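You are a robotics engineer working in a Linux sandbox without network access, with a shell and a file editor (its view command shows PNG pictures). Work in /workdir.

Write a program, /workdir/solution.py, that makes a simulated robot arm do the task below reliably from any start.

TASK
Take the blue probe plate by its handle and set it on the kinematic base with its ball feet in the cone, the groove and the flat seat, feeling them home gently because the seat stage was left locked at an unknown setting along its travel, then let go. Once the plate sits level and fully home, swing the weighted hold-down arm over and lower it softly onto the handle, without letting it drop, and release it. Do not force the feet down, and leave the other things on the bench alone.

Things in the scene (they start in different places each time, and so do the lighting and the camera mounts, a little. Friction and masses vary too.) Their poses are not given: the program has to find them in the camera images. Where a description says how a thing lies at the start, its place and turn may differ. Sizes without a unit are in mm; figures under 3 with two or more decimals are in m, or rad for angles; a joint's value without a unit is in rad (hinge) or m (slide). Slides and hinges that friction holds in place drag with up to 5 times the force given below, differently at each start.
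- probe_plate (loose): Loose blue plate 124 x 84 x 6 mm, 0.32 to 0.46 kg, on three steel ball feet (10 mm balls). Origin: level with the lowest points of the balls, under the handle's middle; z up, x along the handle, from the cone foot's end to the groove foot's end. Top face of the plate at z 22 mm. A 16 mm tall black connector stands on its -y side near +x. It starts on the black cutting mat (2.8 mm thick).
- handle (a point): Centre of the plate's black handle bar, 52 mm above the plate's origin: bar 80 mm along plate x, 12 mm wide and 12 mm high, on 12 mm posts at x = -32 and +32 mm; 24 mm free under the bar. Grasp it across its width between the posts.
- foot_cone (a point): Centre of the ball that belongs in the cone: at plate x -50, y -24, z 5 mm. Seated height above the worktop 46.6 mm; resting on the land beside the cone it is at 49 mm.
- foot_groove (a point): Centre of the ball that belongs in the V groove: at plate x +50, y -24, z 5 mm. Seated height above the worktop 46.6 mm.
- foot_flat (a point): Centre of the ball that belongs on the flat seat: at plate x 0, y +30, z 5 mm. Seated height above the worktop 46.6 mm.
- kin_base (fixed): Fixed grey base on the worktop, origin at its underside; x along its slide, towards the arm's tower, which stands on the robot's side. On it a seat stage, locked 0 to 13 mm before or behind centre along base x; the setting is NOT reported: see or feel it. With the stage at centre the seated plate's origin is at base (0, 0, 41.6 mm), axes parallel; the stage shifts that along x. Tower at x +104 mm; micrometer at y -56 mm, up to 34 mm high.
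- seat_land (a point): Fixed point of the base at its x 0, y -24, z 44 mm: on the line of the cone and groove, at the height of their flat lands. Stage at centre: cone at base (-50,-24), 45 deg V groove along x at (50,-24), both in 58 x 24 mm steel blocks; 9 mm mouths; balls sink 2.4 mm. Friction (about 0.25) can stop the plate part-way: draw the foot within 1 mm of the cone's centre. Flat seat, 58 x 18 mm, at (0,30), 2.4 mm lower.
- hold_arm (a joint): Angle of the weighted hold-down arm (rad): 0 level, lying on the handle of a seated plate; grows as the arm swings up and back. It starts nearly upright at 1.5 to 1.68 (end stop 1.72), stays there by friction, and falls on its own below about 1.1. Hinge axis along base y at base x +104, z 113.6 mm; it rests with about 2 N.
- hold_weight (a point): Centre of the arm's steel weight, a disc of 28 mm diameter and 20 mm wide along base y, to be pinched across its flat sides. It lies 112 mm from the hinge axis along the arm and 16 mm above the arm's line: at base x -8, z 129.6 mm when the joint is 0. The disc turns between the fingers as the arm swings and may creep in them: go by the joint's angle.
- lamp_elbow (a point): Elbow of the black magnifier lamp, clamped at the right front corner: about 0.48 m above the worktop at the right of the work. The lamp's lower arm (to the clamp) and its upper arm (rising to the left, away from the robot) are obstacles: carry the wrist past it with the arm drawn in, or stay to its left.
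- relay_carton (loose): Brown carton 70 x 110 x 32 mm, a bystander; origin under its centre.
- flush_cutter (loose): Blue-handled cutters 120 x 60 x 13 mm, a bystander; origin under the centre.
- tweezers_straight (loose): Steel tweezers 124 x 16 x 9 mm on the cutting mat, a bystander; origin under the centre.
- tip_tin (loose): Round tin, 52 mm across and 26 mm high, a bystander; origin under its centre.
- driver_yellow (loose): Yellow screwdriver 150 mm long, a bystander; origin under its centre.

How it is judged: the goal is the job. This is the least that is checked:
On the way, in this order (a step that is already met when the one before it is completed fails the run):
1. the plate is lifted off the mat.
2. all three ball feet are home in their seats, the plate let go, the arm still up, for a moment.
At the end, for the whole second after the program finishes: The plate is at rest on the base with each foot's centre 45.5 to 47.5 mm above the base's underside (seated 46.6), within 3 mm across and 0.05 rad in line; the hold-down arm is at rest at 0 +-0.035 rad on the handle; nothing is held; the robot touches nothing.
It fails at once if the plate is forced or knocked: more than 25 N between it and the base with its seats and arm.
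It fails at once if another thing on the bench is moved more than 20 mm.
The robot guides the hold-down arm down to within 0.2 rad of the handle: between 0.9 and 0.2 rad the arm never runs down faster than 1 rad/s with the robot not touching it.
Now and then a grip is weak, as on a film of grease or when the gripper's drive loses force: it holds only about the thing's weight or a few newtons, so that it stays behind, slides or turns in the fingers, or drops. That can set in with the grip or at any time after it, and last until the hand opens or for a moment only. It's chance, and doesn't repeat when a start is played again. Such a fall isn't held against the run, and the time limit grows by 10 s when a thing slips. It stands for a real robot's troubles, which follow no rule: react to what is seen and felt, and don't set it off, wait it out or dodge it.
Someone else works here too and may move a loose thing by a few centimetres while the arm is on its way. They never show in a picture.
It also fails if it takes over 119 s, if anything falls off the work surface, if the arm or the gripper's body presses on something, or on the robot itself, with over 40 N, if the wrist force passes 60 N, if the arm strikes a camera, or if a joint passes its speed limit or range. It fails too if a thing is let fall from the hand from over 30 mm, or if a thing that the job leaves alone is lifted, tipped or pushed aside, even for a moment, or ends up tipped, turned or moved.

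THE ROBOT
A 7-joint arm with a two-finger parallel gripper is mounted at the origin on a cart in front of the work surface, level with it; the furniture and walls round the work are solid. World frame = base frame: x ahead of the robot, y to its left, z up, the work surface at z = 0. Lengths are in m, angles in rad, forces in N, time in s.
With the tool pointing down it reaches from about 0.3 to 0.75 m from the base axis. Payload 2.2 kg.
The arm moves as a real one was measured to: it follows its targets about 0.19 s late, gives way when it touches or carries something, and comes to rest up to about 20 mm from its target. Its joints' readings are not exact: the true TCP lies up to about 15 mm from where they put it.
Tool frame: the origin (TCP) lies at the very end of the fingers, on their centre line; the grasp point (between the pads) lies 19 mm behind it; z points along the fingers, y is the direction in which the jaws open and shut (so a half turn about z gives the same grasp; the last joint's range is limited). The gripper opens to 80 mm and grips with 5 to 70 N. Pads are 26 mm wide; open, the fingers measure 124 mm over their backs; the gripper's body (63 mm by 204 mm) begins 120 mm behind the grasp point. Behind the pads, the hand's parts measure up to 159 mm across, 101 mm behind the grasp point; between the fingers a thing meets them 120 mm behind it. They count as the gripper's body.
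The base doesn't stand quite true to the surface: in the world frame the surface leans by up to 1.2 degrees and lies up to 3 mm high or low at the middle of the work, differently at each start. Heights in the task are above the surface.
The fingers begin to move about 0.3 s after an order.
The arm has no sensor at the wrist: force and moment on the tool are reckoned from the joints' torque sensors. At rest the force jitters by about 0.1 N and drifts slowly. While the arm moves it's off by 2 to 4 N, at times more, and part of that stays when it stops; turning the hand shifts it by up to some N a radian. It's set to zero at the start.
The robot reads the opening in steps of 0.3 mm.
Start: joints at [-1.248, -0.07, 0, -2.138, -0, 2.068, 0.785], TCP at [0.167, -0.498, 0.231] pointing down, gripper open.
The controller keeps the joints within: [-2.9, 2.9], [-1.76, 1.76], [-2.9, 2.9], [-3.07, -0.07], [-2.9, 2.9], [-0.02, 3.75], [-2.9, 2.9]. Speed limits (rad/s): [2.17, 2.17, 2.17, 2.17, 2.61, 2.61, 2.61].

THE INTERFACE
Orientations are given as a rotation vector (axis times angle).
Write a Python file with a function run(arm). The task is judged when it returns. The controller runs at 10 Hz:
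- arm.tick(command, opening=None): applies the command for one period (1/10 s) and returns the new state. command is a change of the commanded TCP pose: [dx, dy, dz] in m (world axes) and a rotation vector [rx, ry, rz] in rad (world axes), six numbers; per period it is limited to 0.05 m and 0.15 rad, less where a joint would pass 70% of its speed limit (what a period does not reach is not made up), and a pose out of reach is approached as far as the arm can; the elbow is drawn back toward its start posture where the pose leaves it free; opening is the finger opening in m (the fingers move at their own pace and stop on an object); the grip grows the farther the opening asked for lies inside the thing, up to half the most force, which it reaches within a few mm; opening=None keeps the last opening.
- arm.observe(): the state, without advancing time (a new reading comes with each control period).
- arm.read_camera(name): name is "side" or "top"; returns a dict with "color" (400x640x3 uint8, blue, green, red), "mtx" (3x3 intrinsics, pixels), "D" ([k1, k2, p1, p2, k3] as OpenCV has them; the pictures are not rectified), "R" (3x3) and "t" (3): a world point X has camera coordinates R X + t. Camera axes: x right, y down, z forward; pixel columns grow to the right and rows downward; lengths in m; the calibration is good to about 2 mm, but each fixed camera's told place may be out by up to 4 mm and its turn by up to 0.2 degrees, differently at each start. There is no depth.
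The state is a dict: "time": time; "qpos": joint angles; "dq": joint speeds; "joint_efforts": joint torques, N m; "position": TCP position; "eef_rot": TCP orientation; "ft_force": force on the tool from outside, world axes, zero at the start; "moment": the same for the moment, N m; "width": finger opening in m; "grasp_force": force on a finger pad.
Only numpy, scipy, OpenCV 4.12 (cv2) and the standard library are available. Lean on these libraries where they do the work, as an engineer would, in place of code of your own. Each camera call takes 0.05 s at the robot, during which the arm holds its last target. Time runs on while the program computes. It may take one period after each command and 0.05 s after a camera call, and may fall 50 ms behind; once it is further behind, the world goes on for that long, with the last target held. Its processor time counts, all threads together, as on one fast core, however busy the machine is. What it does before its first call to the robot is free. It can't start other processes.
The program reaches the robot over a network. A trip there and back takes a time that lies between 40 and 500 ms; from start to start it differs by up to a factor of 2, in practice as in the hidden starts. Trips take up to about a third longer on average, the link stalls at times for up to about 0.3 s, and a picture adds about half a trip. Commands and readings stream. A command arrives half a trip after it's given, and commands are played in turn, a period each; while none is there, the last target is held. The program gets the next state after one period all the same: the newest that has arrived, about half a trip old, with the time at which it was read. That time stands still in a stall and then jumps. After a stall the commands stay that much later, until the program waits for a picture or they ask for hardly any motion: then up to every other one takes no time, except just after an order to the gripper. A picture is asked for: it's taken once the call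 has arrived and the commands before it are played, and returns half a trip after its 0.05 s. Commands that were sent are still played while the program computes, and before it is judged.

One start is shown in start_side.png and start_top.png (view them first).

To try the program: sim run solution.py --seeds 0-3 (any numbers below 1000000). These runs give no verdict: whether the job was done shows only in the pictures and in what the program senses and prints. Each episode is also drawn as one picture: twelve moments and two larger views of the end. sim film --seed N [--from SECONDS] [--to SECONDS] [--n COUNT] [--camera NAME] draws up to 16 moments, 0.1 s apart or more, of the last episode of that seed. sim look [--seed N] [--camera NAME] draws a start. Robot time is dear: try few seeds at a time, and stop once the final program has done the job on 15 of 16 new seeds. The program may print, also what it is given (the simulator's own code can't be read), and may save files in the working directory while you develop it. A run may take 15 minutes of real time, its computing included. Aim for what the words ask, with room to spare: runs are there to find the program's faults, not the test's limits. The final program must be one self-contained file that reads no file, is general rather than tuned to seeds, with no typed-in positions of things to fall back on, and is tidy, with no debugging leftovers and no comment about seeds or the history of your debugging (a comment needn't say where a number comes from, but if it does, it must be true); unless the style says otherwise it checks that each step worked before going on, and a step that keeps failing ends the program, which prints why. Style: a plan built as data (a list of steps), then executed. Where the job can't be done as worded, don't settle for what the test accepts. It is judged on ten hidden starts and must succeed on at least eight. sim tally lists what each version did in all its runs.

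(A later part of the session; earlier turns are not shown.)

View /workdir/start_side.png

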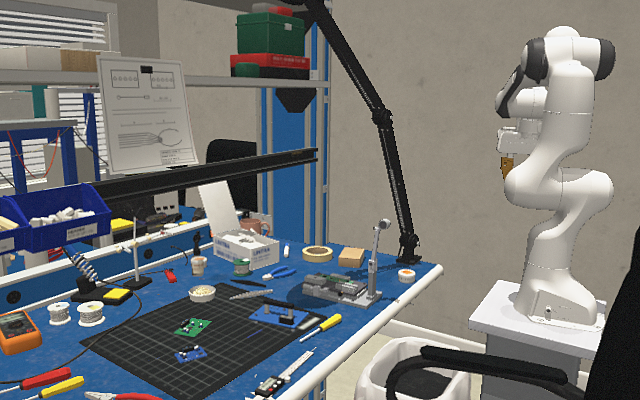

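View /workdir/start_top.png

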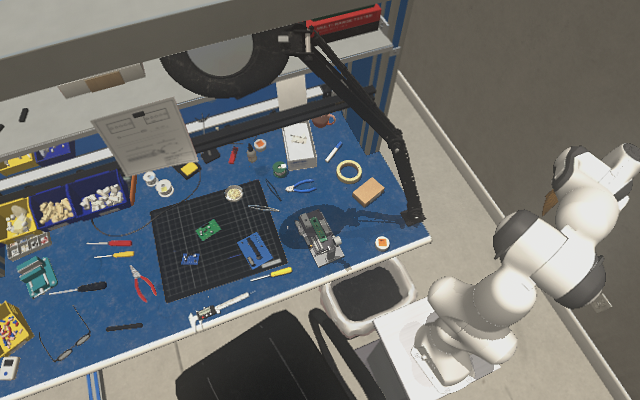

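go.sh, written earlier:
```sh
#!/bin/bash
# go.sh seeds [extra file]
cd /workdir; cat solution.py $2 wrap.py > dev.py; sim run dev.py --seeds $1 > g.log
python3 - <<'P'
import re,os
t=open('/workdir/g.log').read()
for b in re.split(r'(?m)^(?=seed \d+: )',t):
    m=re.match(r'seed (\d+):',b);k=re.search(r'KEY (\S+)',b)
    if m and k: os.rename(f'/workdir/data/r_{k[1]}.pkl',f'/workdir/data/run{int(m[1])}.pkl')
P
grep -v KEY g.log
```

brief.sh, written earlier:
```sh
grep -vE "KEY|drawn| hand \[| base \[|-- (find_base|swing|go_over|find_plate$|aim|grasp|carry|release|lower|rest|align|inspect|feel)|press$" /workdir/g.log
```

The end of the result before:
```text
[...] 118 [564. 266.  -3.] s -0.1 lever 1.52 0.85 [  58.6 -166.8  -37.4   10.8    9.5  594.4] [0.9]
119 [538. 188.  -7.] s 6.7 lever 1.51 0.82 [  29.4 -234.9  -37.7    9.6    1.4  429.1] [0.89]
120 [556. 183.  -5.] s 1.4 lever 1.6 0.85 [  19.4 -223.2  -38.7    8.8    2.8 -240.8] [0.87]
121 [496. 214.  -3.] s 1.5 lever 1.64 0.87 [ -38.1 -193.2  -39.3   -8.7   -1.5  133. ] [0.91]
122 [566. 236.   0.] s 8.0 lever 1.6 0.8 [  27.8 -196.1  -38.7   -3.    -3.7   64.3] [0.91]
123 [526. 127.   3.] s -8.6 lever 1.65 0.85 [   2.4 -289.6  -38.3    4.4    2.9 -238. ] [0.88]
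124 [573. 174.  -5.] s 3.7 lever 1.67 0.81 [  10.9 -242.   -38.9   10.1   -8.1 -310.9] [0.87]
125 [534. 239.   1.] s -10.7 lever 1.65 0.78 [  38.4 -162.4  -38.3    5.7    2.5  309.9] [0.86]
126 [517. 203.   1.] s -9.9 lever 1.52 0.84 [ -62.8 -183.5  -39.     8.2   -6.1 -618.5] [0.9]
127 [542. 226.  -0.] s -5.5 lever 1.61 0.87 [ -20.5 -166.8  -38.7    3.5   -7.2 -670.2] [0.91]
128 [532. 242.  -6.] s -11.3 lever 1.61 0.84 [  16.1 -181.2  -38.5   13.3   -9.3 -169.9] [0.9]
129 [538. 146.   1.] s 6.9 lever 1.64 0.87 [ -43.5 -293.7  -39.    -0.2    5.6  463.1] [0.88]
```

```bash
cd /workdir && cat -n solution.py | sed -n 1,460p
```

```bash
cd /workdir && cat -n solution.py | sed -n 460,900p
```

```bash
cd /workdir && cat go.sh brief.sh inj.sh wrap.py forces.py ed.py; ls; sim tally
```

```text
     1	"""Seat the probe plate on the kinematic base, then lower the hold-down arm onto it.
     2	
     3	Things are located by drawing simple solid models into both camera pictures and
     4	moving them until drawing and picture agree. The fingers are located the same way,
     5	so errors of the cameras and of the joint readings cancel. The last millimetres of
     6	the seating are done by feel. The job itself is the list PLAN at the end of the file.
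     7	
     8	Poses are 4x4 matrices. The hand's frame has its origin at the fingertips, z up the
     9	fingers and y along the jaws, so that it is parallel to the plate it holds.
    10	"""
    11	from collections import Counter, namedtuple
    12	from itertools import product
    13	
    14	import cv2
    15	import numpy as np
    16	from scipy.ndimage import uniform_filter1d
    17	from scipy.spatial.transform import Rotation, Slerp
    18	
    19	cv2.setNumThreads(1)
    20	MM = 1e-3
    21	
    22	
    23	class StepFailed(Exception):
    24	    """A step did not achieve what it was meant to."""
    25	
    26	
    27	class GripFailed(StepFailed):
    28	    """The fingers missed, lost or let slide what they were meant to hold."""
    29	
    30	
    31	def require(condition, complaint, failure=StepFailed):
    32	    if not condition:
    33	        raise failure(complaint)
    34	
    35	
    36	# ---------------------------------------------------------------- geometry
    37	
    38	def pose(position=(0, 0, 0), turn=(0, 0, 0)):
    39	    """Pose from a position and a rotation vector."""
    40	    T = np.eye(4)
    41	    T[:3, :3] = cv2.Rodrigues(np.array(turn, float))[0]
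    42	    T[:3, 3] = position
    43	    return T
    44	
    45	
    46	def apply(T, points):
    47	    return np.asarray(points, float) @ T[:3, :3].T + T[:3, 3]
    48	
    49	
    50	def nudged(T, delta):
    51	    """T shifted by delta[:3] and turned about its own origin by delta[3:6], in world axes."""
    52	    moved = pose(T[:3, 3] + delta[:3], delta[3:6])
    53	    moved[:3, :3] = moved[:3, :3] @ T[:3, :3]
    54	    return moved
    55	
    56	
    57	def gap(goal, T):
    58	    """The nudge that takes T to goal."""
    59	    return np.r_[goal[:3, 3] - T[:3, 3], Rotation.from_matrix(goal[:3, :3] @ T[:3, :3].T).as_rotvec()]
    60	
    61	
    62	def relative(frame, T):
    63	    """Position and rotation vector of T in the given frame."""
    64	    return gap(np.linalg.inv(frame) @ T, np.eye(4))
    65	
    66	
    67	def raised(T, height):
    68	    return pose((0, 0, height)) @ T
    69	
    70	
    71	def bearing(T):
    72	    """The direction in which T lies from the robot's base axis."""
    73	    return np.arctan2(T[1, 3], T[0, 3])
    74	
    75	
    76	def upright(position, angle):
    77	    return pose(position, (0, 0, angle))
    78	
    79	
    80	# ---------------------------------------------------------------- the things
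    81	
    82	FEET = np.array([[-50, -24, 5], [50, -24, 5], [0, 30, 5]]) * MM  # cone, groove, flat
    83	HANDLE = np.array([0, 0, 52]) * MM
    84	SEATED_HEIGHT = 41.6 * MM
    85	HINGE = np.array([104, 0, 113.6]) * MM
    86	WEIGHT = np.array([-112, 0, 16]) * MM
    87	HANDLE_WIDTH, WEIGHT_WIDTH = 12 * MM, 20 * MM
    88	LEVER_UP = 1.59
    89	
    90	PAINTS = {"cast": (135, 142, 138), "stage": (95, 95, 98), "steel": (200, 205, 210), "board": (100, 135, 75),
    91	          "black": (32, 32, 34), "blue": (175, 105, 55), "finger": (40, 95, 135), "alloy": (175, 178, 180),
    92	          "cap": (100, 100, 102), "post": (130, 135, 140)}
    93	TONES = np.float32([np.multiply(colour, shade) for colour in PAINTS.values() for shade in (1, 0.7, 0.7)])
    94	BENCH_COLOUR, MAT_COLOUR = (125, 82, 45), (45, 45, 45)
    95	PLATE_BACKDROPS = (MAT_COLOUR, BENCH_COLOUR)
    96	
    97	
    98	def box(paint, x0, x1, y0, y1, z0, z1):
    99	    ring = [(x0, y0), (x1, y0), (x1, y1), (x0, y1)]
   100	    return paint, [(x, y, z0) for x, y in ring], [(x, y, z1) for x, y in ring]
   101	
   102	
   103	def rod(paint, start, end, radius):
   104	    axis = np.argmax(np.abs(np.subtract(end, start)))
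   105	    angles = np.arange(12) * np.pi / 6
   106	    ring = radius * np.roll(np.c_[0 * angles, np.cos(angles), np.sin(angles)], axis, axis=1)
   107	    return paint, start + ring, end + ring
   108	
   109	
   110	class Shape:
   111	    """Convex prisms (paint, one end, other end; in mm), listed from back to front as the cameras see them."""
   112	
   113	    def __init__(self, *prisms, shaded=True):
   114	        points, normals, self.faces, self.tones = [], [], [], []
   115	        for paint, bottom, top in prisms:
   116	            n, corners = len(bottom), np.vstack([bottom, top]) * MM
   117	            sides = [[i, (i + 1) % n, n + (i + 1) % n, n + i] for i in range(n)]
   118	            for face in sides + [list(range(n)), list(range(n, 2 * n))]:
   119	                a, b, c = corners[face[:3]]
   120	                normal = np.cross(b - a, c - b)
   121	                normals.append(normal * np.sign(normal @ (a - corners.mean(0))))
   122	                self.faces.append(len(points) + np.array(face))
   123	                shade = 2 - int(np.argmax(np.abs(normal))) if shaded else 0
   124	                self.tones.append(3 * list(PAINTS).index(paint) + shade)
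   125	            points += list(corners)
   126	        self.points, self.normals = np.array(points), np.array(normals)
   127	        self.offsets = np.sum(self.normals * self.points[[face[0] for face in self.faces]], axis=1)
   128	
   129	
   130	def finger(side):
   131	    rings = [[(-12.6, 0, z), (12.6, 0, z), (12.6, side * thickness, z), (-12.6, side * thickness, z)]
   132	             for z, thickness in ((0, 2), (32, 19), (82, 36.5), (121, 39))]
   133	    return Shape(*[("finger", low, high) for low, high in zip(rings, rings[1:])], shaded=False)
   134	
   135	
   136	PLATE = Shape(box("blue", -61.2, 61.2, -41.2, 41.2, 17.5, 22),
   137	              rod("black", (-50, -24, 22), (-50, -24, 23), 3), rod("black", (0, 30, 22), (0, 30, 23), 3),
   138	              rod("post", (-32, 0, 22), (-32, 0, 46), 6), rod("post", (32, 0, 22), (32, 0, 46), 6),
   139	              box("black", -39, 39, -5.4, 5.4, 47, 56.5),
   140	              box("black", 20, 52, -37, -26, 22, 38), box("post", 21, 51, -36, -27, 38, 38.5))
   141	PLATE_OFFSET = pose((0.5 * MM, 0.4 * MM, 0.25 * MM))  # takes out the mean error of fits to seated plates
   142	BED = Shape(box("cast", -86, 113, -52, 52, 0, 10.5), box("stage", -71, 71, -40, 40, 10.5, 12))
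   143	STAGE = Shape(box("stage", -81, 81, -42.5, 42.5, 12, 31), box("steel", -29, 29, 21, 39, 31, 41.6),
   144	              box("board", -51.5, 51.5, -9.5, 17, 31, 39),
   145	              box("black", -40.5, -31.5, 0.3, 9.3, 39, 40.5), box("black", 33, 41, 3, 11, 39, 40.5),
   146	              box("steel", -79, -21, -36, -12, 31, 44), rod("cap", (-50, -24, 43.9), (-50, -24, 44), 4.2),
   147	              box("steel", 21, 79, -36, -12, 31, 44), box("cap", 21, 79, -28.5, -19.5, 43.9, 44),
   148	              box("steel", -6, 6, -56, -46, 22, 32))
   149	MICROMETER = Shape(rod("steel", (-80, -56, 24.5), (-34, -56, 24.5), 7), box("steel", -45, -26, -63, -49, 10.5, 34))
   150	TOWER = Shape(box("cast", 97.5, 110.5, -12, 12, 10.5, 89), box("alloy", 97.5, 110.5, -13.5, 13.5, 89, 122.5),
   151	              rod("cap", (104, -14.5, 113.6), (104, -13.5, 113.6), 4))
   152	LEVER = Shape(box("alloy", -101, -8, -4.7, 4.7, -5, 5), rod("alloy", (-112, -10, 16), (-112, 10, 16), 14),
   153	              rod("cap", (-112, -10.2, 16), (-112, -10, 16), 11))
   154	FAR_FINGER, NEAR_FINGER = finger(1), finger(-1)
   155	
   156	
   157	def lever_pose(base, angle):
   158	    return base @ pose(HINGE, (0, angle, 0))
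   159	
   160	
   161	def turned_about_handle(plate, turn):
   162	    return plate @ pose(HANDLE, turn) @ pose(-HANDLE)
   163	
   164	
   165	def base_parts(base, travel=0.0, angle=LEVER_UP):
   166	    return [(BED, base), (STAGE, base @ pose((travel, 0, 0))), (MICROMETER, base), (TOWER, base),
   167	            (LEVER, lever_pose(base, angle))]
   168	
   169	
   170	def plate_parts(plate):
   171	    return [(PLATE, plate @ PLATE_OFFSET)]
   172	
   173	
   174	def finger_parts(hand, width):
   175	    return [(FAR_FINGER, hand @ pose((0, width / 2, 0))), (NEAR_FINGER, hand @ pose((0, -width / 2, 0)))]
   176	
   177	
   178	# ---------------------------------------------------------------- vision
   179	
   180	FINE = 4  # models are drawn on a grid this many times finer than the pixels
   181	COLOUR_AXES = np.float32([[1 / 3, 1 / 3, 1 / 3], [0.9, 0, -0.9], [-0.7, 1.4, -0.7]])
   182	OUTLIER = 0.07  # differences of detail beyond this count less and less
   183	POSE_STEPS = [1 * MM] * 3 + [0.012] * 3
   184	
   185	
   186	class View:
   187	    """One picture with its calibration; 'clear' marks the pixels that the robot does not hide."""
   188	
   189	    def __init__(self, shot, shift):
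   190	        self.image = shot["color"].astype(np.float32)
   191	        self.K, self.D, self.R, self.t = (np.asarray(shot[key], float) for key in ("mtx", "D", "R", "t"))
   192	        self.eye = -self.R.T @ self.t
   193	        self.shift = shift
   194	        self.clear = np.ones(self.image.shape[:2], np.uint8)
   195	
   196	    def project(self, points):
   197	        local = np.reshape(points, (-1, 3)) @ self.R.T + self.t
   198	        return cv2.projectPoints(local, np.zeros(3), np.zeros(3), self.K, self.D)[0][:, 0] + self.shift
   199	
   200	    def hide_ball(self, centre, radius):
   201	        depth = (self.R @ centre + self.t)[2]
   202	        u, v = np.round(self.project(centre)[0]).astype(int)
   203	        cv2.circle(self.clear, (u, v), int(1 + radius * self.K[0, 0] / depth), 0, -1)
   204	
   205	    def hide_parts(self, parts):
   206	        for shape, T in parts:
   207	            outline = cv2.convexHull(np.round(self.project(apply(T, shape.points))).astype(np.int32))
   208	            cv2.fillConvexPoly(self.clear, outline, 0)
   209	
   210	    def window(self, parts, margin):
   211	        pixels = self.project(np.vstack([apply(T, shape.points) for shape, T in parts]))
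   212	        size = np.array(self.image.shape[1::-1])
   213	        low = np.clip(pixels.min(0) - margin, 0, size - 8).astype(int)
   214	        high = np.clip(pixels.max(0) + margin, low + 8, size).astype(int)
   215	        return np.s_[low[1]:high[1], low[0]:high[0]]
   216	
   217	    def draw(self, parts, window):
   218	        """Finely drawn window holding 1 + the tone's number where a face is seen, else 0."""
   219	        rows, cols = window
   220	        labels = np.zeros(((rows.stop - rows.start) * FINE, (cols.stop - cols.start) * FINE), np.uint8)
   221	        for shape, T in parts:
   222	            pixels = (self.project(apply(T, shape.points)) - (cols.start, rows.start) + 0.5) * FINE - 0.5
   223	            sixteenths = np.round(pixels * 16).astype(np.int32)
   224	            eye = (self.eye - T[:3, 3]) @ T[:3, :3]
   225	            for i in np.flatnonzero(shape.normals @ eye > shape.offsets):
   226	                cv2.fillConvexPoly(labels, sixteenths[shape.faces[i]], shape.tones[i] + 1, cv2.LINE_8, 4)
   227	        return labels
   228	
   229	
   230	def blur(image, sigma):
   231	    return cv2.GaussianBlur(image, (0, 0), sigma)
   232	
   233	
   234	def colour_in(labels, tones, backdrop):
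   235	    table = np.zeros((len(tones) + 1, 4), np.float32)
   236	    table[1:, :3], table[1:, 3] = tones, 1
   237	    drawn = cv2.resize(table.take(labels, axis=0), None, fx=1 / FINE, fy=1 / FINE, interpolation=cv2.INTER_AREA)
   238	    return drawn[..., :3] + (1 - drawn[..., 3:]) * backdrop
   239	
   240	
   241	def detail(image, scale):
   242	    """Band-passed log brightness and hue, which look much the same in light and in shadow."""
   243	    logs = cv2.transform(np.log(image + 25), COLOUR_AXES)
   244	    return blur(logs, 0.7 * scale) - blur(logs, 1.6 * scale)
   245	
   246	
   247	def unexplained(miss):
   248	    return OUTLIER ** 2 + np.sum(miss ** 2, axis=1)
   249	
   250	
   251	class Comparison:
   252	    """Compares drawings with a view, taking the faces' tones and the backdrop from the view itself."""
   253	
   254	    def __init__(self, view, parts, scale):
   255	        self.view, self.scale = view, scale
   256	        self.window = view.window(parts, 4 + 2 * scale)
   257	        image, clear = view.image[self.window], view.clear[self.window]
   258	        (h, w), kinds = clear.shape, len(TONES) + 1
   259	        pixel = np.arange(h * FINE)[:, None] // FINE * w + np.arange(w * FINE) // FINE
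   260	        counts = np.bincount((pixel * kinds + view.draw(parts, self.window)).ravel(), minlength=h * w * kinds)
   261	        shares = counts.reshape(h, w, kinds)[..., 1:].astype(np.float32) / FINE ** 2
   262	        cover = shares.sum(2)
   263	        distance = cv2.distanceTransform(np.uint8(cover < 0.1), cv2.DIST_L2, 3)
   264	
   265	        outside = ((distance > 0.9 * scale + 0.3) & (clear > 0))[..., None]
   266	        known = np.dstack([image, np.ones((h, w), np.float32)]) * outside
   267	        filled = blur(known, scale) + 1e-3 * blur(known, 4 * scale) + np.float32([1e-5, 1e-5, 1e-5, 1e-7])
   268	        self.backdrop = np.where(outside, image, filled[..., :3] / filled[..., 3:])
   269	
   270	        inside = (cover > 0.6) & (clear > 0)
   271	        mix, colours = shares[inside], (image - (1 - cover[..., None]) * self.backdrop)[inside]
   272	        usual = TONES * (colours.sum() + 1) / ((mix @ TONES).sum() + 1)
   273	        change = np.linalg.solve(mix.T @ mix + 0.7 * np.eye(len(TONES)), mix.T @ (colours - mix @ usual))
   274	        self.tones = np.clip(usual + change, 0, 255)
   275	
   276	        self.used = (distance < 1.5 * scale + 0.5) & (cv2.erode(clear, None) > 0)
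   277	        self.hidden = (clear == 0)[..., None]
   278	        self.image = image
   279	        self.seen = detail(image, scale)[self.used]
   280	        drawn = self.predict(parts)
   281	        self.miss = self.seen - drawn
   282	        self.evidence = float(np.sum(np.log(unexplained(self.seen) / unexplained(self.miss))))
   283	        self.agreement = float(np.sum(self.seen * drawn) / (np.linalg.norm(self.seen) * np.linalg.norm(drawn) + 1e-6))
   284	
   285	    def predict(self, parts):
   286	        drawn = colour_in(self.view.draw(parts, self.window), self.tones, self.backdrop)
   287	        return detail(np.where(self.hidden, self.image, drawn), self.scale)[self.used]
   288	
   289	
   290	def refine(views, scene, spread, steps, scales, trust=1.0):
   291	    """Robust Gauss-Newton fit, coarse to fine, of the values x for which scene(x, view) looks like the views.
   292	
   293	    spread is how far each value is expected to lie from zero. Returns x and the agreement (1 is perfect).
   294	    """
   295	    x = np.zeros(len(spread))
   296	    for scale in scales:
   297	        normal = np.diag(1 / np.square(spread))
   298	        pull, agreements, areas = -normal @ x, [], []
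   299	        for view in views:
   300	            comparison = Comparison(view, scene(x, view), scale)
   301	            slopes = np.stack([(comparison.predict(scene(x + d, view)) - comparison.predict(scene(x - d, view))).ravel()
   302	                               / (2 * d.sum()) for d in np.diag(steps) * scale])
   303	            weights = np.repeat(trust / unexplained(comparison.miss) / scale ** 2, 3)
   304	            normal += slopes * weights @ slopes.T
   305	            pull += slopes * weights @ comparison.miss.ravel()
   306	            agreements.append(comparison.agreement)
   307	            areas.append(1 + len(comparison.miss))
   308	        x = x + np.linalg.solve(normal, pull)
   309	    return x, np.average(agreements, weights=areas)
   310	
   311	
   312	def refine_pose(views, parts, guess, spread, scales, trust=1.0):
   313	    """Fit a pose; spread is along and about the thing's own axes."""
   314	    def moved(x):
   315	        return guess @ pose(x[:3], x[3:])
   316	
   317	    x, agreement = refine(views, lambda x, view: parts(moved(x)), spread, POSE_STEPS, scales, trust)
   318	    return moved(x), agreement
   319	
   320	
   321	def turns(yaw, step, rolls=(0,), pitches=(0,)):
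   322	    """Rotation vectors for a search: headings within yaw of a thing's own, each with the given tilts."""
   323	    count = 2 * round(yaw / step) + 1
   324	    return Rotation.from_euler("xyz", list(product(rolls, pitches, np.linspace(-yaw, yaw, count)))).as_rotvec()
   325	
   326	
   327	def search(views, parts, centre, reach, rises, rotations, backdrops):
   328	    """The best template match of parts(T) on a grid of places, heights and rotations round the pose centre."""
   329	    span = np.arange(-reach, reach + MM, 3 * MM)
   330	    shifts = np.stack(np.meshgrid(span, span, rises), -1).reshape(-1, 3)
   331	    pictures = [detail(view.image, 1.5) * view.clear[..., None] for view in views]
   332	    moves = [view.project(centre[:3, 3] + shifts) - view.project(centre[:3, 3]) for view in views]
   333	    best_score, best = -np.inf, centre
   334	    for rotation in rotations:
   335	        turned, scores = centre @ pose(turn=rotation), 0
   336	        for view, picture, move in zip(views, pictures, moves):
   337	            rows, cols = window = view.window(parts(turned), 4)
   338	            labels = view.draw(parts(turned), window)
   339	            size = np.array(labels.shape[::-1]) // FINE
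   340	            corners = np.clip(np.round(move + (cols.start, rows.start)).astype(int), 0, picture.shape[1::-1] - size)
   341	            (left, top), (right, bottom) = corners.min(0), corners.max(0) + size
   342	            templates = [detail(colour_in(labels, TONES, np.float32(colour)), 1.5) for colour in backdrops]
   343	            match = np.max([cv2.matchTemplate(picture[top:bottom, left:right], template, cv2.TM_CCORR_NORMED)
   344	                            for template in templates], axis=0)
   345	            scores = scores + match[corners[:, 1] - top, corners[:, 0] - left]
   346	        i = np.argmax(scores)
   347	        if scores[i] > best_score:
   348	            best_score, best = scores[i], pose(shifts[i]) @ turned
   349	    return best
   350	
   351	
   352	# ---------------------------------------------------------------- the robot
   353	
   354	PERIOD = 0.1
   355	TOOL_TO_HAND = pose(turn=(0, np.pi, 0))
   356	LINKS = [(0, 0.333, 0), (0, 0, -1), (0, 0.316, 1), (0.0825, 0, 1), (-0.0825, 0.384, -1), (0, 0, 1), (0.088, 0, 1)]
   357	FLANGE = (0, 0, 0.107)
   358	LINK_BALLS = [(4, (0, 0.08, 0), 0.058), (4, (0, 0.085, -0.06), 0.043), (4, (0, 0.08, -0.09), 0.04),
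   359	              (4, (0, 0.075, -0.13), 0.04), (4, (0, 0.05, -0.18), 0.053), (4, (0, 0, -0.25), 0.065),
   360	              (4, (0, 0, -0.32), 0.07), (5, (0, 0, 0), 0.063), (6, (0, 0, 0), 0.053), (6, (0, 0, 0.08), 0.053)]
   361	JOINT_STIFFNESS = np.diag([40.0, 30, 50, 25, 35, 25, 10])
   362	FLANGE_STIFFNESS = np.diag([400.0, 400, 400, 15, 15, 15])
   363	JOINT_FRICTION = np.array([0.6, 1.2, 0.5, 1.0, 0.6, 0.6, 0.37])
   364	TURN_RADIUS = 0.3  # length that counts as much as a radian
   365	POSE_SCALE = np.array([1, 1, 1] + [TURN_RADIUS] * 3)
   366	
   367	
   368	def link_frames(angles):
   369	    """The links' poses; LINKS holds the modified Denavit-Hartenberg a, d and twist in quarter turns."""
   370	    frames, T = [], np.eye(4)
   371	    for (a, d, twist), angle in zip(LINKS, angles):
   372	        T = T @ pose((a, 0, 0), (twist * np.pi / 2, 0, 0)) @ pose((0, 0, d), (0, 0, angle))
   373	        frames.append(T)
   374	    return frames
   375	
   376	
   377	def jacobian(frames, point):
   378	    axes, origins = np.array(frames)[:, :3, 2], np.array(frames)[:, :3, 3]
   379	    return np.hstack([np.cross(axes, point - origins), axes]).T
   380	
   381	
   382	class Robot:
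   383	    """Makes the soft, sticky arm follow goals. Poses here are as the joints report them."""
   384	
   385	    def __init__(self, arm):
   386	        self.arm = arm
   387	        self.state = arm.observe()
   388	        self.goal = self.sent = self.expected = self.hand
   389	        self.recent_goals = [self.goal] * 8
   390	        self.delay = 2  # periods from a command to the state that shows it begun
   391	        self.trim = np.zeros(6)
   392	
   393	    @property
   394	    def hand(self):
   395	        return pose(self.state["position"], self.state["eef_rot"]) @ TOOL_TO_HAND
   396	
   397	    @property
   398	    def width(self):
   399	        return self.state["width"]
   400	
   401	    @property
   402	    def force(self):
   403	        return np.array(self.state["ft_force"])
   404	
   405	    def springiness(self):
   406	        """The fingertips' Jacobian, and how far the commanded pose must lead for a given joint torque."""
   407	        frames = link_frames(self.state["qpos"])
   408	        tip, flange = jacobian(frames, self.hand[:3, 3]), jacobian(frames, apply(frames[-1], FLANGE))
   409	        return tip, tip @ np.linalg.inv(JOINT_STIFFNESS + flange.T @ FLANGE_STIFFNESS @ flange)
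   410	
   411	    def send(self, goal, lead, opening):
   412	        command = nudged(goal, self.trim + lead)
   413	        self.state = self.arm.tick(gap(command, self.sent), opening)
   414	        self.sent, self.goal = command, goal
   415	        self.recent_goals = self.recent_goals[1:] + [goal]
   416	        self.expected = nudged(self.expected, 0.5 * gap(self.recent_goals[-1 - self.delay], self.expected))
   417	
   418	    def track(self, goal, opening=None):
   419	        """One period of free motion: integral action against sag, and a lead against the joints' friction."""
   420	        J, give = self.springiness()
   421	        step, error = gap(goal, self.goal), gap(self.expected, self.hand)
   422	        haste = np.r_[step * POSE_SCALE / (3 * MM), gap(goal, self.expected)[:3] / (12 * MM)]
   423	        error = np.clip(error * POSE_SCALE, -10 * MM, 10 * MM) / POSE_SCALE / (1 + haste @ haste)
   424	        self.trim += 1.5 * PERIOD * error
   425	        wanted = np.linalg.pinv(J) @ (error + 3 * step)
   426	        self.send(goal, give @ (0.7 * JOINT_FRICTION * np.tanh(wanted / 0.003)), opening)
   427	
   428	    def lean(self, force=(0, 0, 0), moment=(0, 0, 0), opening=None):
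   429	        """One period in contact: stay springy about the goal and add a force and moment at the fingertips."""
   430	        J, give = self.springiness()
   431	        self.send(self.goal, give @ J.T @ np.r_[force, moment], opening)
   432	
   433	    def route(self, waypoints, speed):
   434	        """Goals, a period apart, through the waypoints, with rounded corners and gentle ends."""
   435	        poses = np.array([self.goal, *waypoints])
   436	        lengths = [np.linalg.norm(gap(b, a) * POSE_SCALE) + 1e-6 for a, b in zip(poses, poses[1:])]
   437	        marks = np.r_[0, np.cumsum(lengths)]
   438	        ramp = 2 if speed < 0.13 else 3
   439	        along = np.pad(np.linspace(0, marks[-1], int(marks[-1] / (speed * PERIOD)) + 2), ramp, mode="edge")
   440	        places = np.transpose([np.interp(along, marks, axis) for axis in poses[:, :3, 3].T])
   441	        places = uniform_filter1d(places, 2 * ramp + 1, axis=0, mode="nearest")
   442	        along = np.clip(uniform_filter1d(along, 2 * ramp + 1, mode="nearest"), 0, marks[-1])
   443	        turns = Slerp(marks, Rotation.from_matrix(poses[:, :3, :3]))(along).as_rotvec()
   444	        return [pose(place, turn) for place, turn in zip(places, turns)][1:]
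   445	
   446	    def move(self, waypoints, speed, opening=None, watch=lambda: None):
   447	        for goal in self.route(waypoints, speed):
   448	            self.track(goal, opening)
   449	            watch()
   450	
   451	    def settle(self, tolerance, patience=2.0, watch=lambda: None):
   452	        """Hold the goal until the hand rests within tolerance of it, or for at most patience seconds."""
   453	        for _ in range(round(patience / PERIOD)):
   454	            before = self.hand
   455	            self.track(self.goal)
   456	            watch()
   457	            near = np.linalg.norm(gap(self.goal, self.hand) * (1, 1, 1, 0.1, 0.1, 0.1)) < tolerance
   458	            if near and np.linalg.norm(gap(self.hand, before)[:3]) < tolerance / 5:
   459	                return
   460
```

```text
   460	
   461	    def stop(self):
   462	        """Give up the motion under way and stay where the hand is."""
   463	        self.goal = self.expected = self.hand
   464	        self.recent_goals = [self.goal] * len(self.recent_goals)
   465	        for _ in range(3 + self.delay):
   466	            self.lean()
   467	
   468	    def work_fingers(self, opening, force=(0, 0, 0)):
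   469	        """Order an opening and wait until the fingers have moved and stopped."""
   470	        widths = []
   471	        while len(widths) < 6 + self.delay or (np.ptp(widths[-3:]) > 0.4 * MM and len(widths) < 25):
   472	            self.lean(force, opening=opening)
   473	            widths.append(self.width)
   474	
   475	    def photograph(self, name):
   476	        """Take a picture, and bring the state up to date with it."""
   477	        shot = self.arm.read_camera(name)
   478	        self.state = self.arm.observe()
   479	        return shot
   480	
   481	
   482	# ---------------------------------------------------------------- the job
   483	
   484	CAMERAS = ("side", "top")
   485	WORK_AREA, WORK_REACH = upright((0.55, 0.15, 0), np.pi), 0.39  # the bench as far as the arm reaches
   486	DRAWN_IN, TRAVEL_HEIGHT = 0.33, 0.30  # radius and height at which the hand passes the lamp
   487	HANDLE_GRASP = pose((0, 0, 36 * MM))  # the hand in the plate's frame
   488	WEIGHT_GRASP = 17 * MM  # fingertips below the weight's centre
   489	HOVER = 50 * MM
   490	CARRY_CLEARANCE = 25 * MM
   491	HANDLE_OPENING, WIDE_OPEN = 40 * MM, 80 * MM
   492	LANDING_OFFSET = 2 * MM  # the cone foot lands this far to the tower's side of its cone
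   493	LANDING_TILT = 0.04  # and leads the groove foot by this angle
   494	LIGHT_GRIP = HANDLE_WIDTH - 1.7 * MM  # opening at which the handle is held but can pivot
   495	LEVER_DOWN = 0.06  # the hold-down arm is taken to lie on the handle when seen below this angle
   496	
   497	# A stage of the seating. load: N on the seats, the plate's weight included; pull: N away from the tower;
   498	# sway: N to and fro across the base; twist: N m to and fro about the vertical, dying away.
   499	Push = namedtuple("Push", "seconds load pull sway twist")
   500	PRESS = Push(1.2, load=9, pull=0, sway=0, twist=0)
   501	DRAW = Push(5.5, load=9, pull=5.2, sway=2.5, twist=0)
   502	SHAKE = Push(3.0, load=9, pull=0.5, sway=1.5, twist=1.0)
   503	EASE = Push(0.6, load=6, pull=0.5, sway=0, twist=0)
   504	SWAY_PERIODS = 10
   505	STOPPED_PULL = 4.4  # N; more than the feet's friction under the load of the draw
   506	LONGEST_DRAW = 15 * MM
   507	
   508	
   509	class Job:
   510	    """What is known of the scene, in the frame in which the cameras see it, and the steps of the job."""
   511	
   512	    def __init__(self, arm):
   513	        self.robot = Robot(arm)
   514	        self.shifts = np.zeros((len(CAMERAS), 2))  # pixels by which each calibration is out
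   515	        self.hand_error = np.zeros(6)  # nudge from the hand as reported to the hand as seen
   516	        self.base = self.seat = self.plate = self.lever_angle = None
   517	        self.free_trim = np.zeros(6)  # the robot's trim before it takes hold of the weight
   518	        self.grip = None  # the held plate in the frame of the hand as reported
   519	
   520	    # -- seeing
   521	
   522	    def seen_hand(self):
   523	        return nudged(self.robot.hand, self.hand_error)
   524	
   525	    def as_reported(self, hand):
   526	        return nudged(hand, -self.hand_error)
   527	
   528	    def photograph(self):
   529	        """Both views, with the robot's links blanked out."""
   530	        robot, views, times = self.robot, [], []
   531	        for name, shift in zip(CAMERAS, self.shifts):
   532	            views.append(View(robot.photograph(name), shift))
   533	            times.append(robot.state["time"])
   534	        trip = (times[1] - times[0] - 0.05) / 1.5
   535	        robot.delay = int(np.clip(round(trip / PERIOD), 1, 5))
   536	        frames, hand = link_frames(robot.state["qpos"]), self.seen_hand()
   537	        balls = [(apply(frames[link], centre) + self.hand_error[:3] / 2, radius) for link, centre, radius in LINK_BALLS]
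   538	        balls += [(apply(hand, (0, y, 0.165)), 0.04) for y in np.linspace(-0.08, 0.08, 7)]
   539	        for view, (centre, radius) in product(views, balls):
   540	            view.hide_ball(centre, radius)
   541	        return views
   542	
   543	    def look(self, doubt=3 * MM):
   544	        """Both views without links or fingers. Updates the hand's error, which may be out by about doubt."""
   545	        def parts(hand):
   546	            return finger_parts(hand, self.robot.width)
   547	
   548	        views = self.photograph()
   549	        scales = (4, 4, 3, 2, 2, 1.4, 1, 1) if doubt > 5 * MM else (2, 1.4, 1, 1)
   550	        hand, agreement = refine_pose(views, parts, self.seen_hand(), np.repeat([doubt, 1.5 * doubt], 3), scales, 0.1)
   551	        error = gap(hand, self.robot.hand)
   552	        print("hand", np.round(error * 1e3, 1), np.round(agreement, 2))
   553	        require(agreement > 0.5 and np.linalg.norm(error[:3]) < 35 * MM, "cannot make out the fingers")
   554	        self.hand_error = error
   555	        for view in views:
   556	            view.hide_parts(parts(hand))
   557	        return views
   558	
   559	    def fit_plate(self, views, guess, tilt, roll_like=None):
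   560	        """The plate's pose and agreement. Its roll shows poorly, so it is copied from roll_like where given."""
   561	        for view in views:
   562	            view.hide_parts([(TOWER, self.base), (LEVER, lever_pose(self.base, self.lever_angle))])
   563	        spread = [0.01, 0.01, 0.01, tilt, tilt, 0.1]
   564	        if roll_like is not None:
   565	            guess = turned_about_handle(guess, (relative(guess, roll_like)[3], 0, 0))
   566	            spread[3] = 0.0003
   567	        return refine_pose(views, plate_parts, guess, spread, (2, 2, 1.4, 1.4, 1, 1, 1, 1))
   568	
   569	    def sight_plate(self, views, guess, tilt, roll_like):
   570	        """Measure the plate where it is known to be."""
   571	        plate, agreement = self.fit_plate(views, guess, tilt, roll_like)
   572	        print("plate", np.round(relative(self.seat, plate) * 1e3, 1), np.round(agreement, 2))
   573	        require(agreement > 0.65, "cannot make out the plate")
   574	        self.plate = plate
   575	
   576	    def locate_plate(self, views, near):
   577	        """Find the plate round the pose near: lying level or, after a fall, askew on or against the base."""
   578	        level = upright((*near[:2, 3], self.base[2, 3]), np.arctan2(near[1, 0], near[0, 0]))
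   579	        askew = turns(0.6, 0.2, rolls=(-0.3, 0, 0.3, 0.6), pitches=(-0.3, 0, 0.3))
   580	        fits = []
   581	        for rotations, tilt in ((turns(0.5, 0.1), 0.05), (askew, 0.2)):
   582	            guess = search(views, plate_parts, level, 0.09, np.arange(-3, 50, 6) * MM, rotations, PLATE_BACKDROPS)
   583	            fits.append(self.fit_plate(views, guess, tilt))
   584	            if fits[-1][1] > 0.82:
   585	                break
   586	        plate, agreement = max(fits, key=lambda fit: fit[1])
   587	        print("located", np.round(relative(self.seat, plate) * 1e3, 1), np.round([f[1] for f in fits], 2))
   588	        require(agreement > 0.75, "cannot find the plate")
   589	        self.plate = plate
   590	
   591	    def sight_held_plate(self, resting=False):
   592	        """Measure how the plate lies in the hand; returns how far the handle has slid since the last time."""
   593	        views, expected = self.look(), self.robot.hand @ self.grip
   594	        guess = search(views, plate_parts, expected, 9 * MM, np.arange(-15, 13, 3) * MM,
   595	                       turns(0, 1, pitches=np.arange(-0.3, 0.31, 0.1)), [BENCH_COLOUR])
   596	        self.sight_plate(views, guess, 0.1, roll_like=self.seat if resting else self.seen_hand())
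   597	        print("in hand", np.round(relative(self.seen_hand(), self.plate) * 1e3, 1))
   598	        # A plate that hangs askew from its handle is levelled by the seats, not by tilting the hand after it.
   599	        roll, pitch = relative(self.seen_hand(), self.plate)[3:5]
   600	        levelled = turned_about_handle(self.plate, (-roll, np.clip(pitch, -0.03, 0.03) - pitch, 0))
   601	        self.grip = np.linalg.inv(self.robot.hand) @ levelled
   602	        return np.linalg.norm(apply(self.plate, HANDLE) - apply(expected, HANDLE))
   603	
   604	    def sight_lever(self, views, angles):
   605	        """Fit the hold-down arm's angle, starting from the likeliest of the given ones."""
   606	        def parts(angle):
   607	            return [(LEVER, lever_pose(self.base, angle))]
   608	
   609	        guess = max(angles, key=lambda angle: sum(Comparison(view, parts(angle), 1.4).evidence for view in views))
   610	        x, agreement = refine(views, lambda x, view: parts(guess + x[0]), [0.1], [0.01], (1.4, 1.4, 1, 1))
   611	        print("lever", round(guess + x[0], 3), np.round(agreement, 2))
   612	        require(agreement > 0.5, "cannot make out the hold-down arm")
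   613	        self.lever_angle = guess + x[0]
   614	
   615	    # -- checks
   616	
   617	    def check_holding(self, thing, width):
   618	        require(-6 * MM < self.robot.width - width < 3 * MM, f"the {thing} is not between the fingers", GripFailed)
   619	
   620	    def check_handle(self):
   621	        self.check_holding("handle", HANDLE_WIDTH)
   622	
   623	    def check_weight(self):
   624	        self.check_holding("weight", WEIGHT_WIDTH)
   625	
   626	    def check_seated(self):
   627	        cone, groove, _ = apply(np.linalg.inv(self.seat) @ self.plate, FEET) - FEET
   628	        aside, high = max(*np.abs(cone[:2]), abs(groove[1])), max(cone[2], groove[2])
   629	        print("feet", np.round(np.r_[cone, groove] * 1e3, 1))
   630	        require(aside < 2.8 * MM and high < 1.7 * MM,
   631	                f"the plate is not home: a foot is {aside / MM:.1f} mm aside, {high / MM:.1f} mm high")
   632	
   633	    def watch(self, limit, *checks):
   634	        """What to check while moving: that the force stays within limit of what it is now, and the given checks."""
   635	        start = self.robot.force
   636	
   637	        def check_all():
   638	            for check in checks:
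   639	                check()
   640	            require(np.linalg.norm(self.robot.force - start) < limit, "the hand ran into something", GripFailed)
   641	
   642	        return check_all
   643	
   644	    def lever_is_up(self):
   645	        return self.lever_angle > LEVER_DOWN
   646	
   647	    def is_pinching(self):
   648	        return self.robot.width < WEIGHT_WIDTH + 5 * MM
   649	
   650	    # -- finding and fetching the plate
   651	
   652	    def find_base(self):
   653	        views = self.photograph()
   654	        guess = search(views[1:], base_parts, WORK_AREA, WORK_REACH, [0], turns(1.2, 0.15), [BENCH_COLOUR])
   655	        guess = search(views, base_parts, guess, 0.03, [-0.006, 0, 0.006], turns(0.2, 0.05), [BENCH_COLOUR])
   656	
   657	        def scene(x, view):
   658	            view.shift = x[8:].reshape(-1, 2)[views.index(view)]
   659	            return base_parts(nudged(guess, x), x[6], LEVER_UP + x[7])
   660	
   661	        # x: the base's pose, the stage's travel, the hold-down arm's angle, and the cameras' shifts
   662	        spread = [0.03, 0.03, 0.005, 0.012, 0.012, 0.2, 0.01, 0.08] + [1.3] * 4
   663	        x, agreement = refine(views, scene, spread, POSE_STEPS + [MM, 0.01] + [0.35] * 4,
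   664	                              (3, 3, 2, 2, 2, 1.4, 1.4, 1, 1, 1, 1))
   665	        print("base", np.round(x * 1e3, 1), np.round(agreement, 2))
   666	        require(agreement > 0.7, "cannot make out the base")
   667	        self.base, self.lever_angle, self.shifts = nudged(guess, x), LEVER_UP + x[7], x[8:].reshape(-1, 2)
   668	        self.seat = self.base @ pose((x[6], 0, SEATED_HEIGHT))
   669	
   670	    def drawn_in(self, bearing, twist=0.0):
   671	        return upright((DRAWN_IN * np.cos(bearing), DRAWN_IN * np.sin(bearing), TRAVEL_HEIGHT), bearing + np.pi + twist)
   672	
   673	    def lookout(self):
   674	        """A pose left of the lamp in which both cameras see the fingers and the bench."""
   675	        return self.drawn_in(bearing(self.base) + 0.3, -0.9)
   676	
   677	    def swing_past_lamp(self):
   678	        arc = np.linspace(bearing(self.robot.hand) + 0.15, bearing(self.base), 12)
   679	        self.robot.move([self.drawn_in(angle) for angle in arc] + [self.lookout()], 0.45, WIDE_OPEN)
   680	        self.robot.settle(8 * MM)
   681	
   682	    def find_plate(self):
   683	        views = self.look(doubt=8 * MM)
   684	        self.locate_plate(views, search(views[1:], plate_parts, WORK_AREA, WORK_REACH, [0], turns(1.6, 0.2), [MAT_COLOUR]))
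   685	
   686	    def find_plate_again(self):
   687	        self.locate_plate(self.look(doubt=8 * MM), self.plate)
   688	
   689	    def left_of_base(self, hand):
   690	        """A waypoint, turned like hand, that keeps clear of both the raised weight and the lamp."""
   691	        waypoint = hand.copy()
   692	        waypoint[:3, 3] = apply(self.base, (0.07, -0.16, TRAVEL_HEIGHT - 0.02))
   693	        return waypoint
   694	
   695	    def over_handle(self, height):
   696	        return self.as_reported(self.plate @ raised(HANDLE_GRASP, height))
   697	
   698	    def go_over_plate(self):
   699	        hover = self.over_handle(HOVER)
   700	        self.robot.move([self.left_of_base(hover), hover], 0.25, HANDLE_OPENING)
   701	        self.robot.settle(4 * MM)
   702	
   703	    def let_go_of_plate(self):
   704	        """Set down whatever is still held, open the hand and draw it off the handle."""
   705	        robot = self.robot
   706	        robot.stop()
   707	        if self.grip is not None:
   708	            self.plate = robot.hand @ self.grip
   709	            hanging, lowest = robot.force[2], robot.hand[2, 3] - (self.plate[2, 3] - self.base[2, 3]) - 10 * MM
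   710	            while robot.width > HANDLE_WIDTH / 2 and robot.force[2] < hanging + 6 and robot.goal[2, 3] > lowest:
   711	                robot.track(raised(robot.goal, -1.5 * MM))
   712	        self.grip = None
   713	        robot.work_fingers(HANDLE_OPENING)
   714	        robot.move([robot.goal @ pose((0, 0, HOVER))], 0.12)
   715	        robot.settle(8 * MM, 0.8)
   716	
   717	    def go_to_lookout(self):
   718	        self.robot.move([self.left_of_base(self.lookout()), self.lookout()], 0.25, WIDE_OPEN)
   719	        self.robot.settle(8 * MM)
   720	
   721	    def aim_at_handle(self):
   722	        """Look again from close by, until the plate is found lying under the hand."""
   723	        for _ in range(3):
   724	            self.locate_plate(self.look(), self.plate)
   725	            hover = self.over_handle(HOVER)
   726	            if np.linalg.norm(gap(hover, self.robot.goal) * POSE_SCALE) < 30 * MM:
   727	                return
   728	            self.robot.move([hover], 0.12, HANDLE_OPENING)
   729	            self.robot.settle(4 * MM)
   730	        raise StepFailed("the plate keeps moving")
   731	
   732	    def grasp_handle(self):
   733	        robot, watch = self.robot, self.watch(10)
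   734	        robot.move([self.over_handle(HOVER - 5 * MM), self.over_handle(0)], 0.06, HANDLE_OPENING, watch)
   735	        robot.settle(2 * MM, watch=watch)
   736	        robot.work_fingers(0.0)
   737	        print("grasp", robot.width, robot.state["grasp_force"])
   738	        self.check_handle()
   739	        require(robot.state["grasp_force"] > 28, "the grip on the handle is weak", GripFailed)
   740	        self.grip = np.linalg.inv(robot.hand) @ self.plate
   741	
   742	    def holding(self, plate):
   743	        """The hand's goal that puts the held plate at the given pose."""
   744	        return plate @ np.linalg.inv(self.grip)
   745	
   746	    def carry_plate(self):
   747	        """Lift, then come in from the side of the base so as to keep clear of its tower."""
   748	        robot = self.robot
   749	        above = self.seat @ pose((0, 0, CARRY_CLEARANCE))
   750	        beside = above @ pose((-5 * MM, np.clip(relative(self.seat, self.plate)[1], -0.11, 0.11), 0))
   751	        lifted = raised(self.plate, above[2, 3] + 10 * MM - apply(self.plate, FEET)[:, 2].min())
   752	        watch = self.watch(16, self.check_handle)
   753	        robot.move([self.holding(plate) for plate in (lifted, beside, above)], 0.1, watch=watch)
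   754	        robot.settle(2 * MM, watch=watch)
   755	
   756	    # -- seating the plate
   757	
   758	    def landing(self, height):
   759	        """The hand's goal for the cone foot at the given height above its seat, leading the other feet."""
   760	        dipped = pose(FEET[0] + (LANDING_OFFSET, 0, height), (0, -LANDING_TILT, 0)) @ pose(-FEET[0])
   761	        return self.holding(self.seat @ dipped)
   762	
   763	    def align_plate(self):
   764	        """Bring the plate, as seen in the hand, to just above its seats."""
   765	        for height in (10 * MM, 7 * MM):
   766	            self.sight_held_plate()
   767	            watch = self.watch(12, self.check_handle)
   768	            self.robot.move([self.landing(height)], 0.03, watch=watch)
   769	            self.robot.settle(1.2 * MM, 1.5, watch)
   770	
   771	    def push(self, stage, hanging, effort):
   772	        """Regulate the load and pull on the plate, as felt against the force while it was hanging free.
   773	
   774	        effort is the pull and load being asked of the arm, and is updated in place.
   775	        Yields the pull felt and the hand's place along the base, period by period.
   776	        """
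   777	        robot, axes = self.robot, self.seat[:3, :3]
   778	        lever = axes @ (FEET[0] * (0.5, 0.5, 1) - HANDLE_GRASP[:3, 3])
   779	        count = round(stage.seconds / PERIOD)
   780	        for i in range(count):
   781	            pull, _, load = (robot.force - hanging) @ axes
   782	            self.check_handle()
   783	            require(robot.goal[2, 3] - robot.hand[2, 3] < 10 * MM, "the fingers slid down the handle", GripFailed)
   784	            require(load < 16, "the plate is pressed too hard")
   785	            yield pull, robot.hand[:3, 3] @ axes[:, 0]
   786	            effort[:] = np.clip(effort + (0.1, 0.15) * np.array([stage.pull - pull, stage.load - load]), -3, 16)
   787	            wave = np.sin(2 * np.pi * i / SWAY_PERIODS)
   788	            force = axes @ (-effort[0], stage.sway * wave, -effort[1])
   789	            twist = axes[:, 2] * stage.twist * wave * (1 - 0.8 * i / count)
   790	            robot.lean(force, np.cross(lever, force) + twist, LIGHT_GRIP)
   791	
   792	    def draw_into_cone(self, hanging, effort):
   793	        """Draw the plate along its groove; true once it has stood firm against the pull for a whole sway."""
   794	        pulls, places = [], []
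   795	        for pull, place in self.push(DRAW, hanging, effort):
   796	            pulls.append(pull)
   797	            places.append(place)
   798	            if places[0] - place > LONGEST_DRAW:
   799	                break
   800	            if len(pulls) > SWAY_PERIODS and np.mean(pulls[-SWAY_PERIODS:]) > STOPPED_PULL:
   801	                if abs(places[-1 - SWAY_PERIODS] - place) < 0.8 * MM:
   802	                    print("caught", len(pulls), np.mean(pulls[-10:]), (places[0] - place) / MM, effort)
   803	                    return True
   804	        print("missed", len(pulls), np.mean(pulls[-10:]), (places[0] - place) / MM, effort)
   805	        return False
   806	
   807	    def feel_home(self):
   808	        """Land lightly, draw the cone foot until its cone stops it, and shake the groove foot into its groove.
   809	
   810	        Both the tilt and a draw away from the tower load the cone foot, so that it does not climb out again.
   811	        """
   812	        hanging, effort = self.robot.force, np.array([0.0, 1.0])
   813	        self.robot.move([self.landing(0)], 0.008, watch=self.watch(12, self.check_handle))
   814	        list(self.push(PRESS, hanging, effort))
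   815	        caught = self.draw_into_cone(hanging, effort)
   816	        for stage in (SHAKE, EASE) if caught else (EASE,):
   817	            list(self.push(stage, hanging, effort))
   818	        slid = self.sight_held_plate(resting=True)
   819	        print("slid", slid, "effort", effort, self.robot.state["grasp_force"])
   820	        require(slid < 7 * MM, "the handle slid in the fingers", GripFailed)
   821	        require(caught, "the cone did not stop its foot")
   822	        self.check_seated()
   823	
   824	    def lift_off_seats(self):
   825	        robot = self.robot
   826	        robot.stop()
   827	        robot.work_fingers(0.0)
   828	        robot.move([raised(robot.goal, 10 * MM), self.landing(12 * MM)], 0.04)
   829	        robot.settle(3 * MM)
   830	
   831	    def release_plate(self):
   832	        robot = self.robot
   833	        robot.work_fingers(HANDLE_OPENING, self.seat[:3, :3] @ (-1, 0, -4))
   834	        self.grip = None
   835	        robot.move([self.over_handle(HOVER)], 0.08)
   836	        robot.work_fingers(WIDE_OPEN)
   837	
   838	    def inspect_plate(self):
   839	        views = self.look()
   840	        self.sight_lever(views, [self.lever_angle])
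   841	        self.sight_plate(views, self.plate, 0.03, roll_like=self.seat)
   842	        self.check_seated()
   843	
   844	    # -- lowering the hold-down arm
   845	
   846	    def at_weight(self, angle):
   847	        """The hand's pose, as seen, for pinching the weight with the arm at the given angle."""
   848	        centre = apply(lever_pose(np.eye(4), angle), WEIGHT)
   849	        return self.base @ pose(centre - (0, 0, WEIGHT_GRASP))
   850	
   851	    def grasp_weight(self):
   852	        """Come up to the weight with the open fingers on either side of the arm, and pinch it."""
   853	        robot, watch = self.robot, self.watch(12)
   854	        pinch = self.at_weight(self.lever_angle)
   855	        robot.move([self.as_reported(pinch @ pose((-45 * MM, 0, 0)))], 0.12, WIDE_OPEN, watch)
   856	        robot.settle(4 * MM, watch=watch)
   857	        self.look()
   858	        robot.move([self.as_reported(pinch)], 0.08, 50 * MM, watch)
   859	        robot.settle(1.5 * MM, watch=watch)
   860	        self.free_trim = robot.trim.copy()
   861	        robot.work_fingers(WEIGHT_WIDTH - 2.2 * MM)
   862	        print("grasp", robot.width, robot.state["grasp_force"])
   863	        self.check_weight()
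   864	        require(robot.state["grasp_force"] > 10, "the grip on the weight is weak", GripFailed)
   865	
   866	    def swing_lever(self, end, speed, limit):
   867	        robot, start = self.robot, self.at_weight(self.lever_angle)
   868	        shifts = [gap(self.at_weight(angle), start)[:3] for angle in np.linspace(self.lever_angle, end, 15)[1:]]
   869	        robot.move([pose(shift) @ robot.goal for shift in shifts], speed, watch=self.watch(limit, self.check_weight))
   870	        self.lever_angle = end
   871	
   872	    def lower_lever(self):
   873	        self.swing_lever(0.16, 0.045, 22)
   874	        self.robot.settle(3 * MM, 1.0, self.check_weight)
   875	        self.sight_lever(self.look(), np.arange(0, 0.6, 0.05))
   876	
   877	    def rest_lever(self):
   878	        """Go by the arm's angle as seen until it nearly lies on the handle, then creep on until that is felt."""
   879	        robot = self.robot
   880	        robot.goal = robot.expected = robot.hand
   881	        self.swing_lever(0.05, 0.018, 8)
   882	        dragging = robot.force[2]
   883	        for _ in range(32):
   884	            robot.goal = raised(robot.goal, -0.6 * MM)
   885	            robot.lean()
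   886	            self.check_weight()
   887	            if robot.force[2] > dragging + 2.5:
   888	                break
   889	        print("rest", _, robot.force[2] - dragging)
   890	        for _ in range(3):
   891	            robot.lean()
   892	        self.sight_lever(self.look(), np.arange(0, 0.3, 0.05))
   893	        require(not self.lever_is_up(), f"the hold-down arm is still {self.lever_angle:.2f} rad up")
   894	
   895	    def open_from_weight(self):
   896	        """Take the strain out of the robot, then open the hand."""
   897	        self.robot.trim = self.free_trim.copy()
   898	        self.robot.stop()
   899	        self.robot.work_fingers(WIDE_OPEN)
   900
```

```text
#!/bin/bash
# go.sh seeds [extra file]
cd /workdir; cat solution.py $2 wrap.py > dev.py; sim run dev.py --seeds $1 > g.log
python3 - <<'P'
import re,os
t=open('/workdir/g.log').read()
for b in re.split(r'(?m)^(?=seed \d+: )',t):
    m=re.match(r'seed (\d+):',b);k=re.search(r'KEY (\S+)',b)
    if m and k: os.rename(f'/workdir/data/r_{k[1]}.pkl',f'/workdir/data/run{int(m[1])}.pkl')
P
grep -v KEY g.log
grep -vE "KEY|drawn| hand \[| base \[|-- (find_base|swing|go_over|find_plate$|aim|grasp|carry|release|lower|rest|align|inspect|feel)|press$| in hand| plate \[| grasp 0|-- (open_from|stand_back)" /workdir/g.log
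inj () 
{ 
    printf "$(cat inj.tpl)\n" "$2" > xi.py;
    ./go.sh $1 xi.py > /dev/null;
    grep -vE "KEY| hand \[| base \[|in hand|grasp 0" g.log | grep -vE "^ +[0-9.]+ -- (find_base|swing|go_over|aim|grasp|carry|release|lower|rest|align|inspect|feel)";
    python3 forces.py
}


import pickle as _pk, builtins as _b
_run = run
class _Log:
    def __init__(s, arm): s.a = arm; s.L = []; s.P = []; s.N = []; s.job=None
    def observe(s): return s.a.observe()
    def tick(s, c, o=None):
        st = s.a.tick(c, o); r = _J[-1].robot if _J else None
        s.L.append(dict(st, c=np.array(c), o=o, goal=r.goal.copy(), sent=r.sent.copy(), trim=r.trim.copy(), grip=_J[-1].grip)); return st
    def read_camera(s, n):
        p = s.a.read_camera(n); s.P.append((n, p, s.a.observe(), _J[-1].hand_error.copy(), _J[-1].plate, _J[-1].grip)); return p
_J = []
_init = Job.__init__
def _i(self, arm): _init(self, arm); _J.append(self)
Job.__init__ = _i
def run(arm):
    global print
    g = _Log(arm)
    def print(*a): _b.print('%.1f' % arm.observe()['time'], *a)
    np.set_printoptions(suppress=True, linewidth=200)
    try: _run(g)
    finally:
        j = _J[-1]; k = '%.5f' % g.P[1][1]['t'][0]; _b.print('KEY', k)
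        _pk.dump(dict(L=g.L, P=g.P, seat=j.seat, base=j.base, shifts=j.shifts), open('/workdir/data/r_%s.pkl' % k, 'wb'))
import sys,re,pickle,numpy as np
t=open('g.log').read()
for b in re.split(r'(?m)^(?=seed \d+: )',t):
    m=re.match(r'seed (\d+):',b)
    if not m: continue
    d=pickle.load(open(f'data/run{m[1]}.pkl','rb'));T=np.array([l['time'] for l in d['L']]);F=np.array([l['ft_force'] for l in d['L']])@d['seat'][:3,:3]
    ev=[(float(a),n) for a,n in re.findall(r'(\d+\.\d) -- (\w+)',b)]+[(999,'')];o=[]
    for (a,n),(e,_) in zip(ev,ev[1:]):
        if n in('feel_home','rest_lever','lower_lever','align_plate','grasp_handle','carry_plate','grasp_weight'):
            f=F[(T>=a-.05)&(T<=e)]
            if len(f): f=f-f[0];o.append(f'{n[:7]} z{f[:,2].max():.1f} |{np.linalg.norm(f,axis=1).max():.1f}|')
    print(m[1],'; '.join(o))
s=open('/workdir/solution.py').read()
def rep(a,b):
    global s
    assert s.count(a)==1,(s.count(a),a); s=s.replace(a,b)
def between(a,b,new):
    global s
    assert s.count(a)==1,(s.count(a),a)
    i=s.index(a);j=s.index(b,i) if b else len(s); s=s[:i]+new+s[j:]
def save(): open('/workdir/solution.py','w').write(s)
D.pkl
X.npy
X2.npy
brief.sh
crop.py
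ctl.py
data
dev.py
ed.py
exp1.py
fake.py
forces.py
g.log
go.sh
grab.py
inj.sh
inj.tpl
m1.py
m2.py
m3.py
m4.py
m5.py
m6.py
off.py
p.png
p0.npy
p1.png
pics
pl.py
sh.py
solution.py
start_side.png
start_top.png
t.py
t2.py
util.py
v.png
v2.png
v_side.png
v_top.png
vis.py
wrap.py
x1.py
xi.py
version 1, grab.py: 2 runs, on seeds 0-1; peak wrist force 0 N, highest fall 0 mm, largest shift of a thing to be left alone 0 mm
version 2, grab.py: 50 runs, on seeds 0-19,100-129; peak wrist force 0 N, highest fall 0 mm, largest shift of a thing to be left alone 0 mm
version 3, exp1.py: 1 runs, on seeds 0; peak wrist force 1 N, highest fall 0 mm, largest shift of a thing to be left alone 0 mm
version 4, dev.py: 1 runs, on seeds 0; peak wrist force 8 N, highest fall 0 mm, largest shift of a thing to be left alone 0 mm
version 5, dev.py: 2 runs, on seeds 1-2; peak wrist force 8 N, highest fall 0 mm, largest shift of a thing to be left alone 0 mm
version 6, dev.py: 4 runs, on seeds 1,3-5; peak wrist force 10 N, highest fall 0 mm, largest shift of a thing to be left alone 0 mm
version 7, dev.py: 4 runs, on seeds 1,4,6-7; peak wrist force 11 N, highest fall 0 mm, largest shift of a thing to be left alone 0 mm
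version 8, dev.py: 3 runs, on seeds 6-8; peak wrist force 14 N, highest fall 0 mm, largest shift of a thing to be left alone 0 mm
version 9, dev.py: 4 runs, on seeds 7-10; peak wrist force 33 N, highest fall 0 mm, largest shift of a thing to be left alone 0 mm
version 10, dev.py: 4 runs, on seeds 10-13; peak wrist force 12 N, highest fall 0 mm, largest shift of a thing to be left alone 0 mm
version 11, dev.py: 1 runs, on seeds 5; peak wrist force 8 N, highest fall 33 mm, largest shift of a thing to be left alone 0 mm
version 12, dev.py: 1 runs, on seeds 1; peak wrist force 10 N, highest fall 0 mm, largest shift of a thing to be left alone 0 mm
The program as it stands hasn't run.
```

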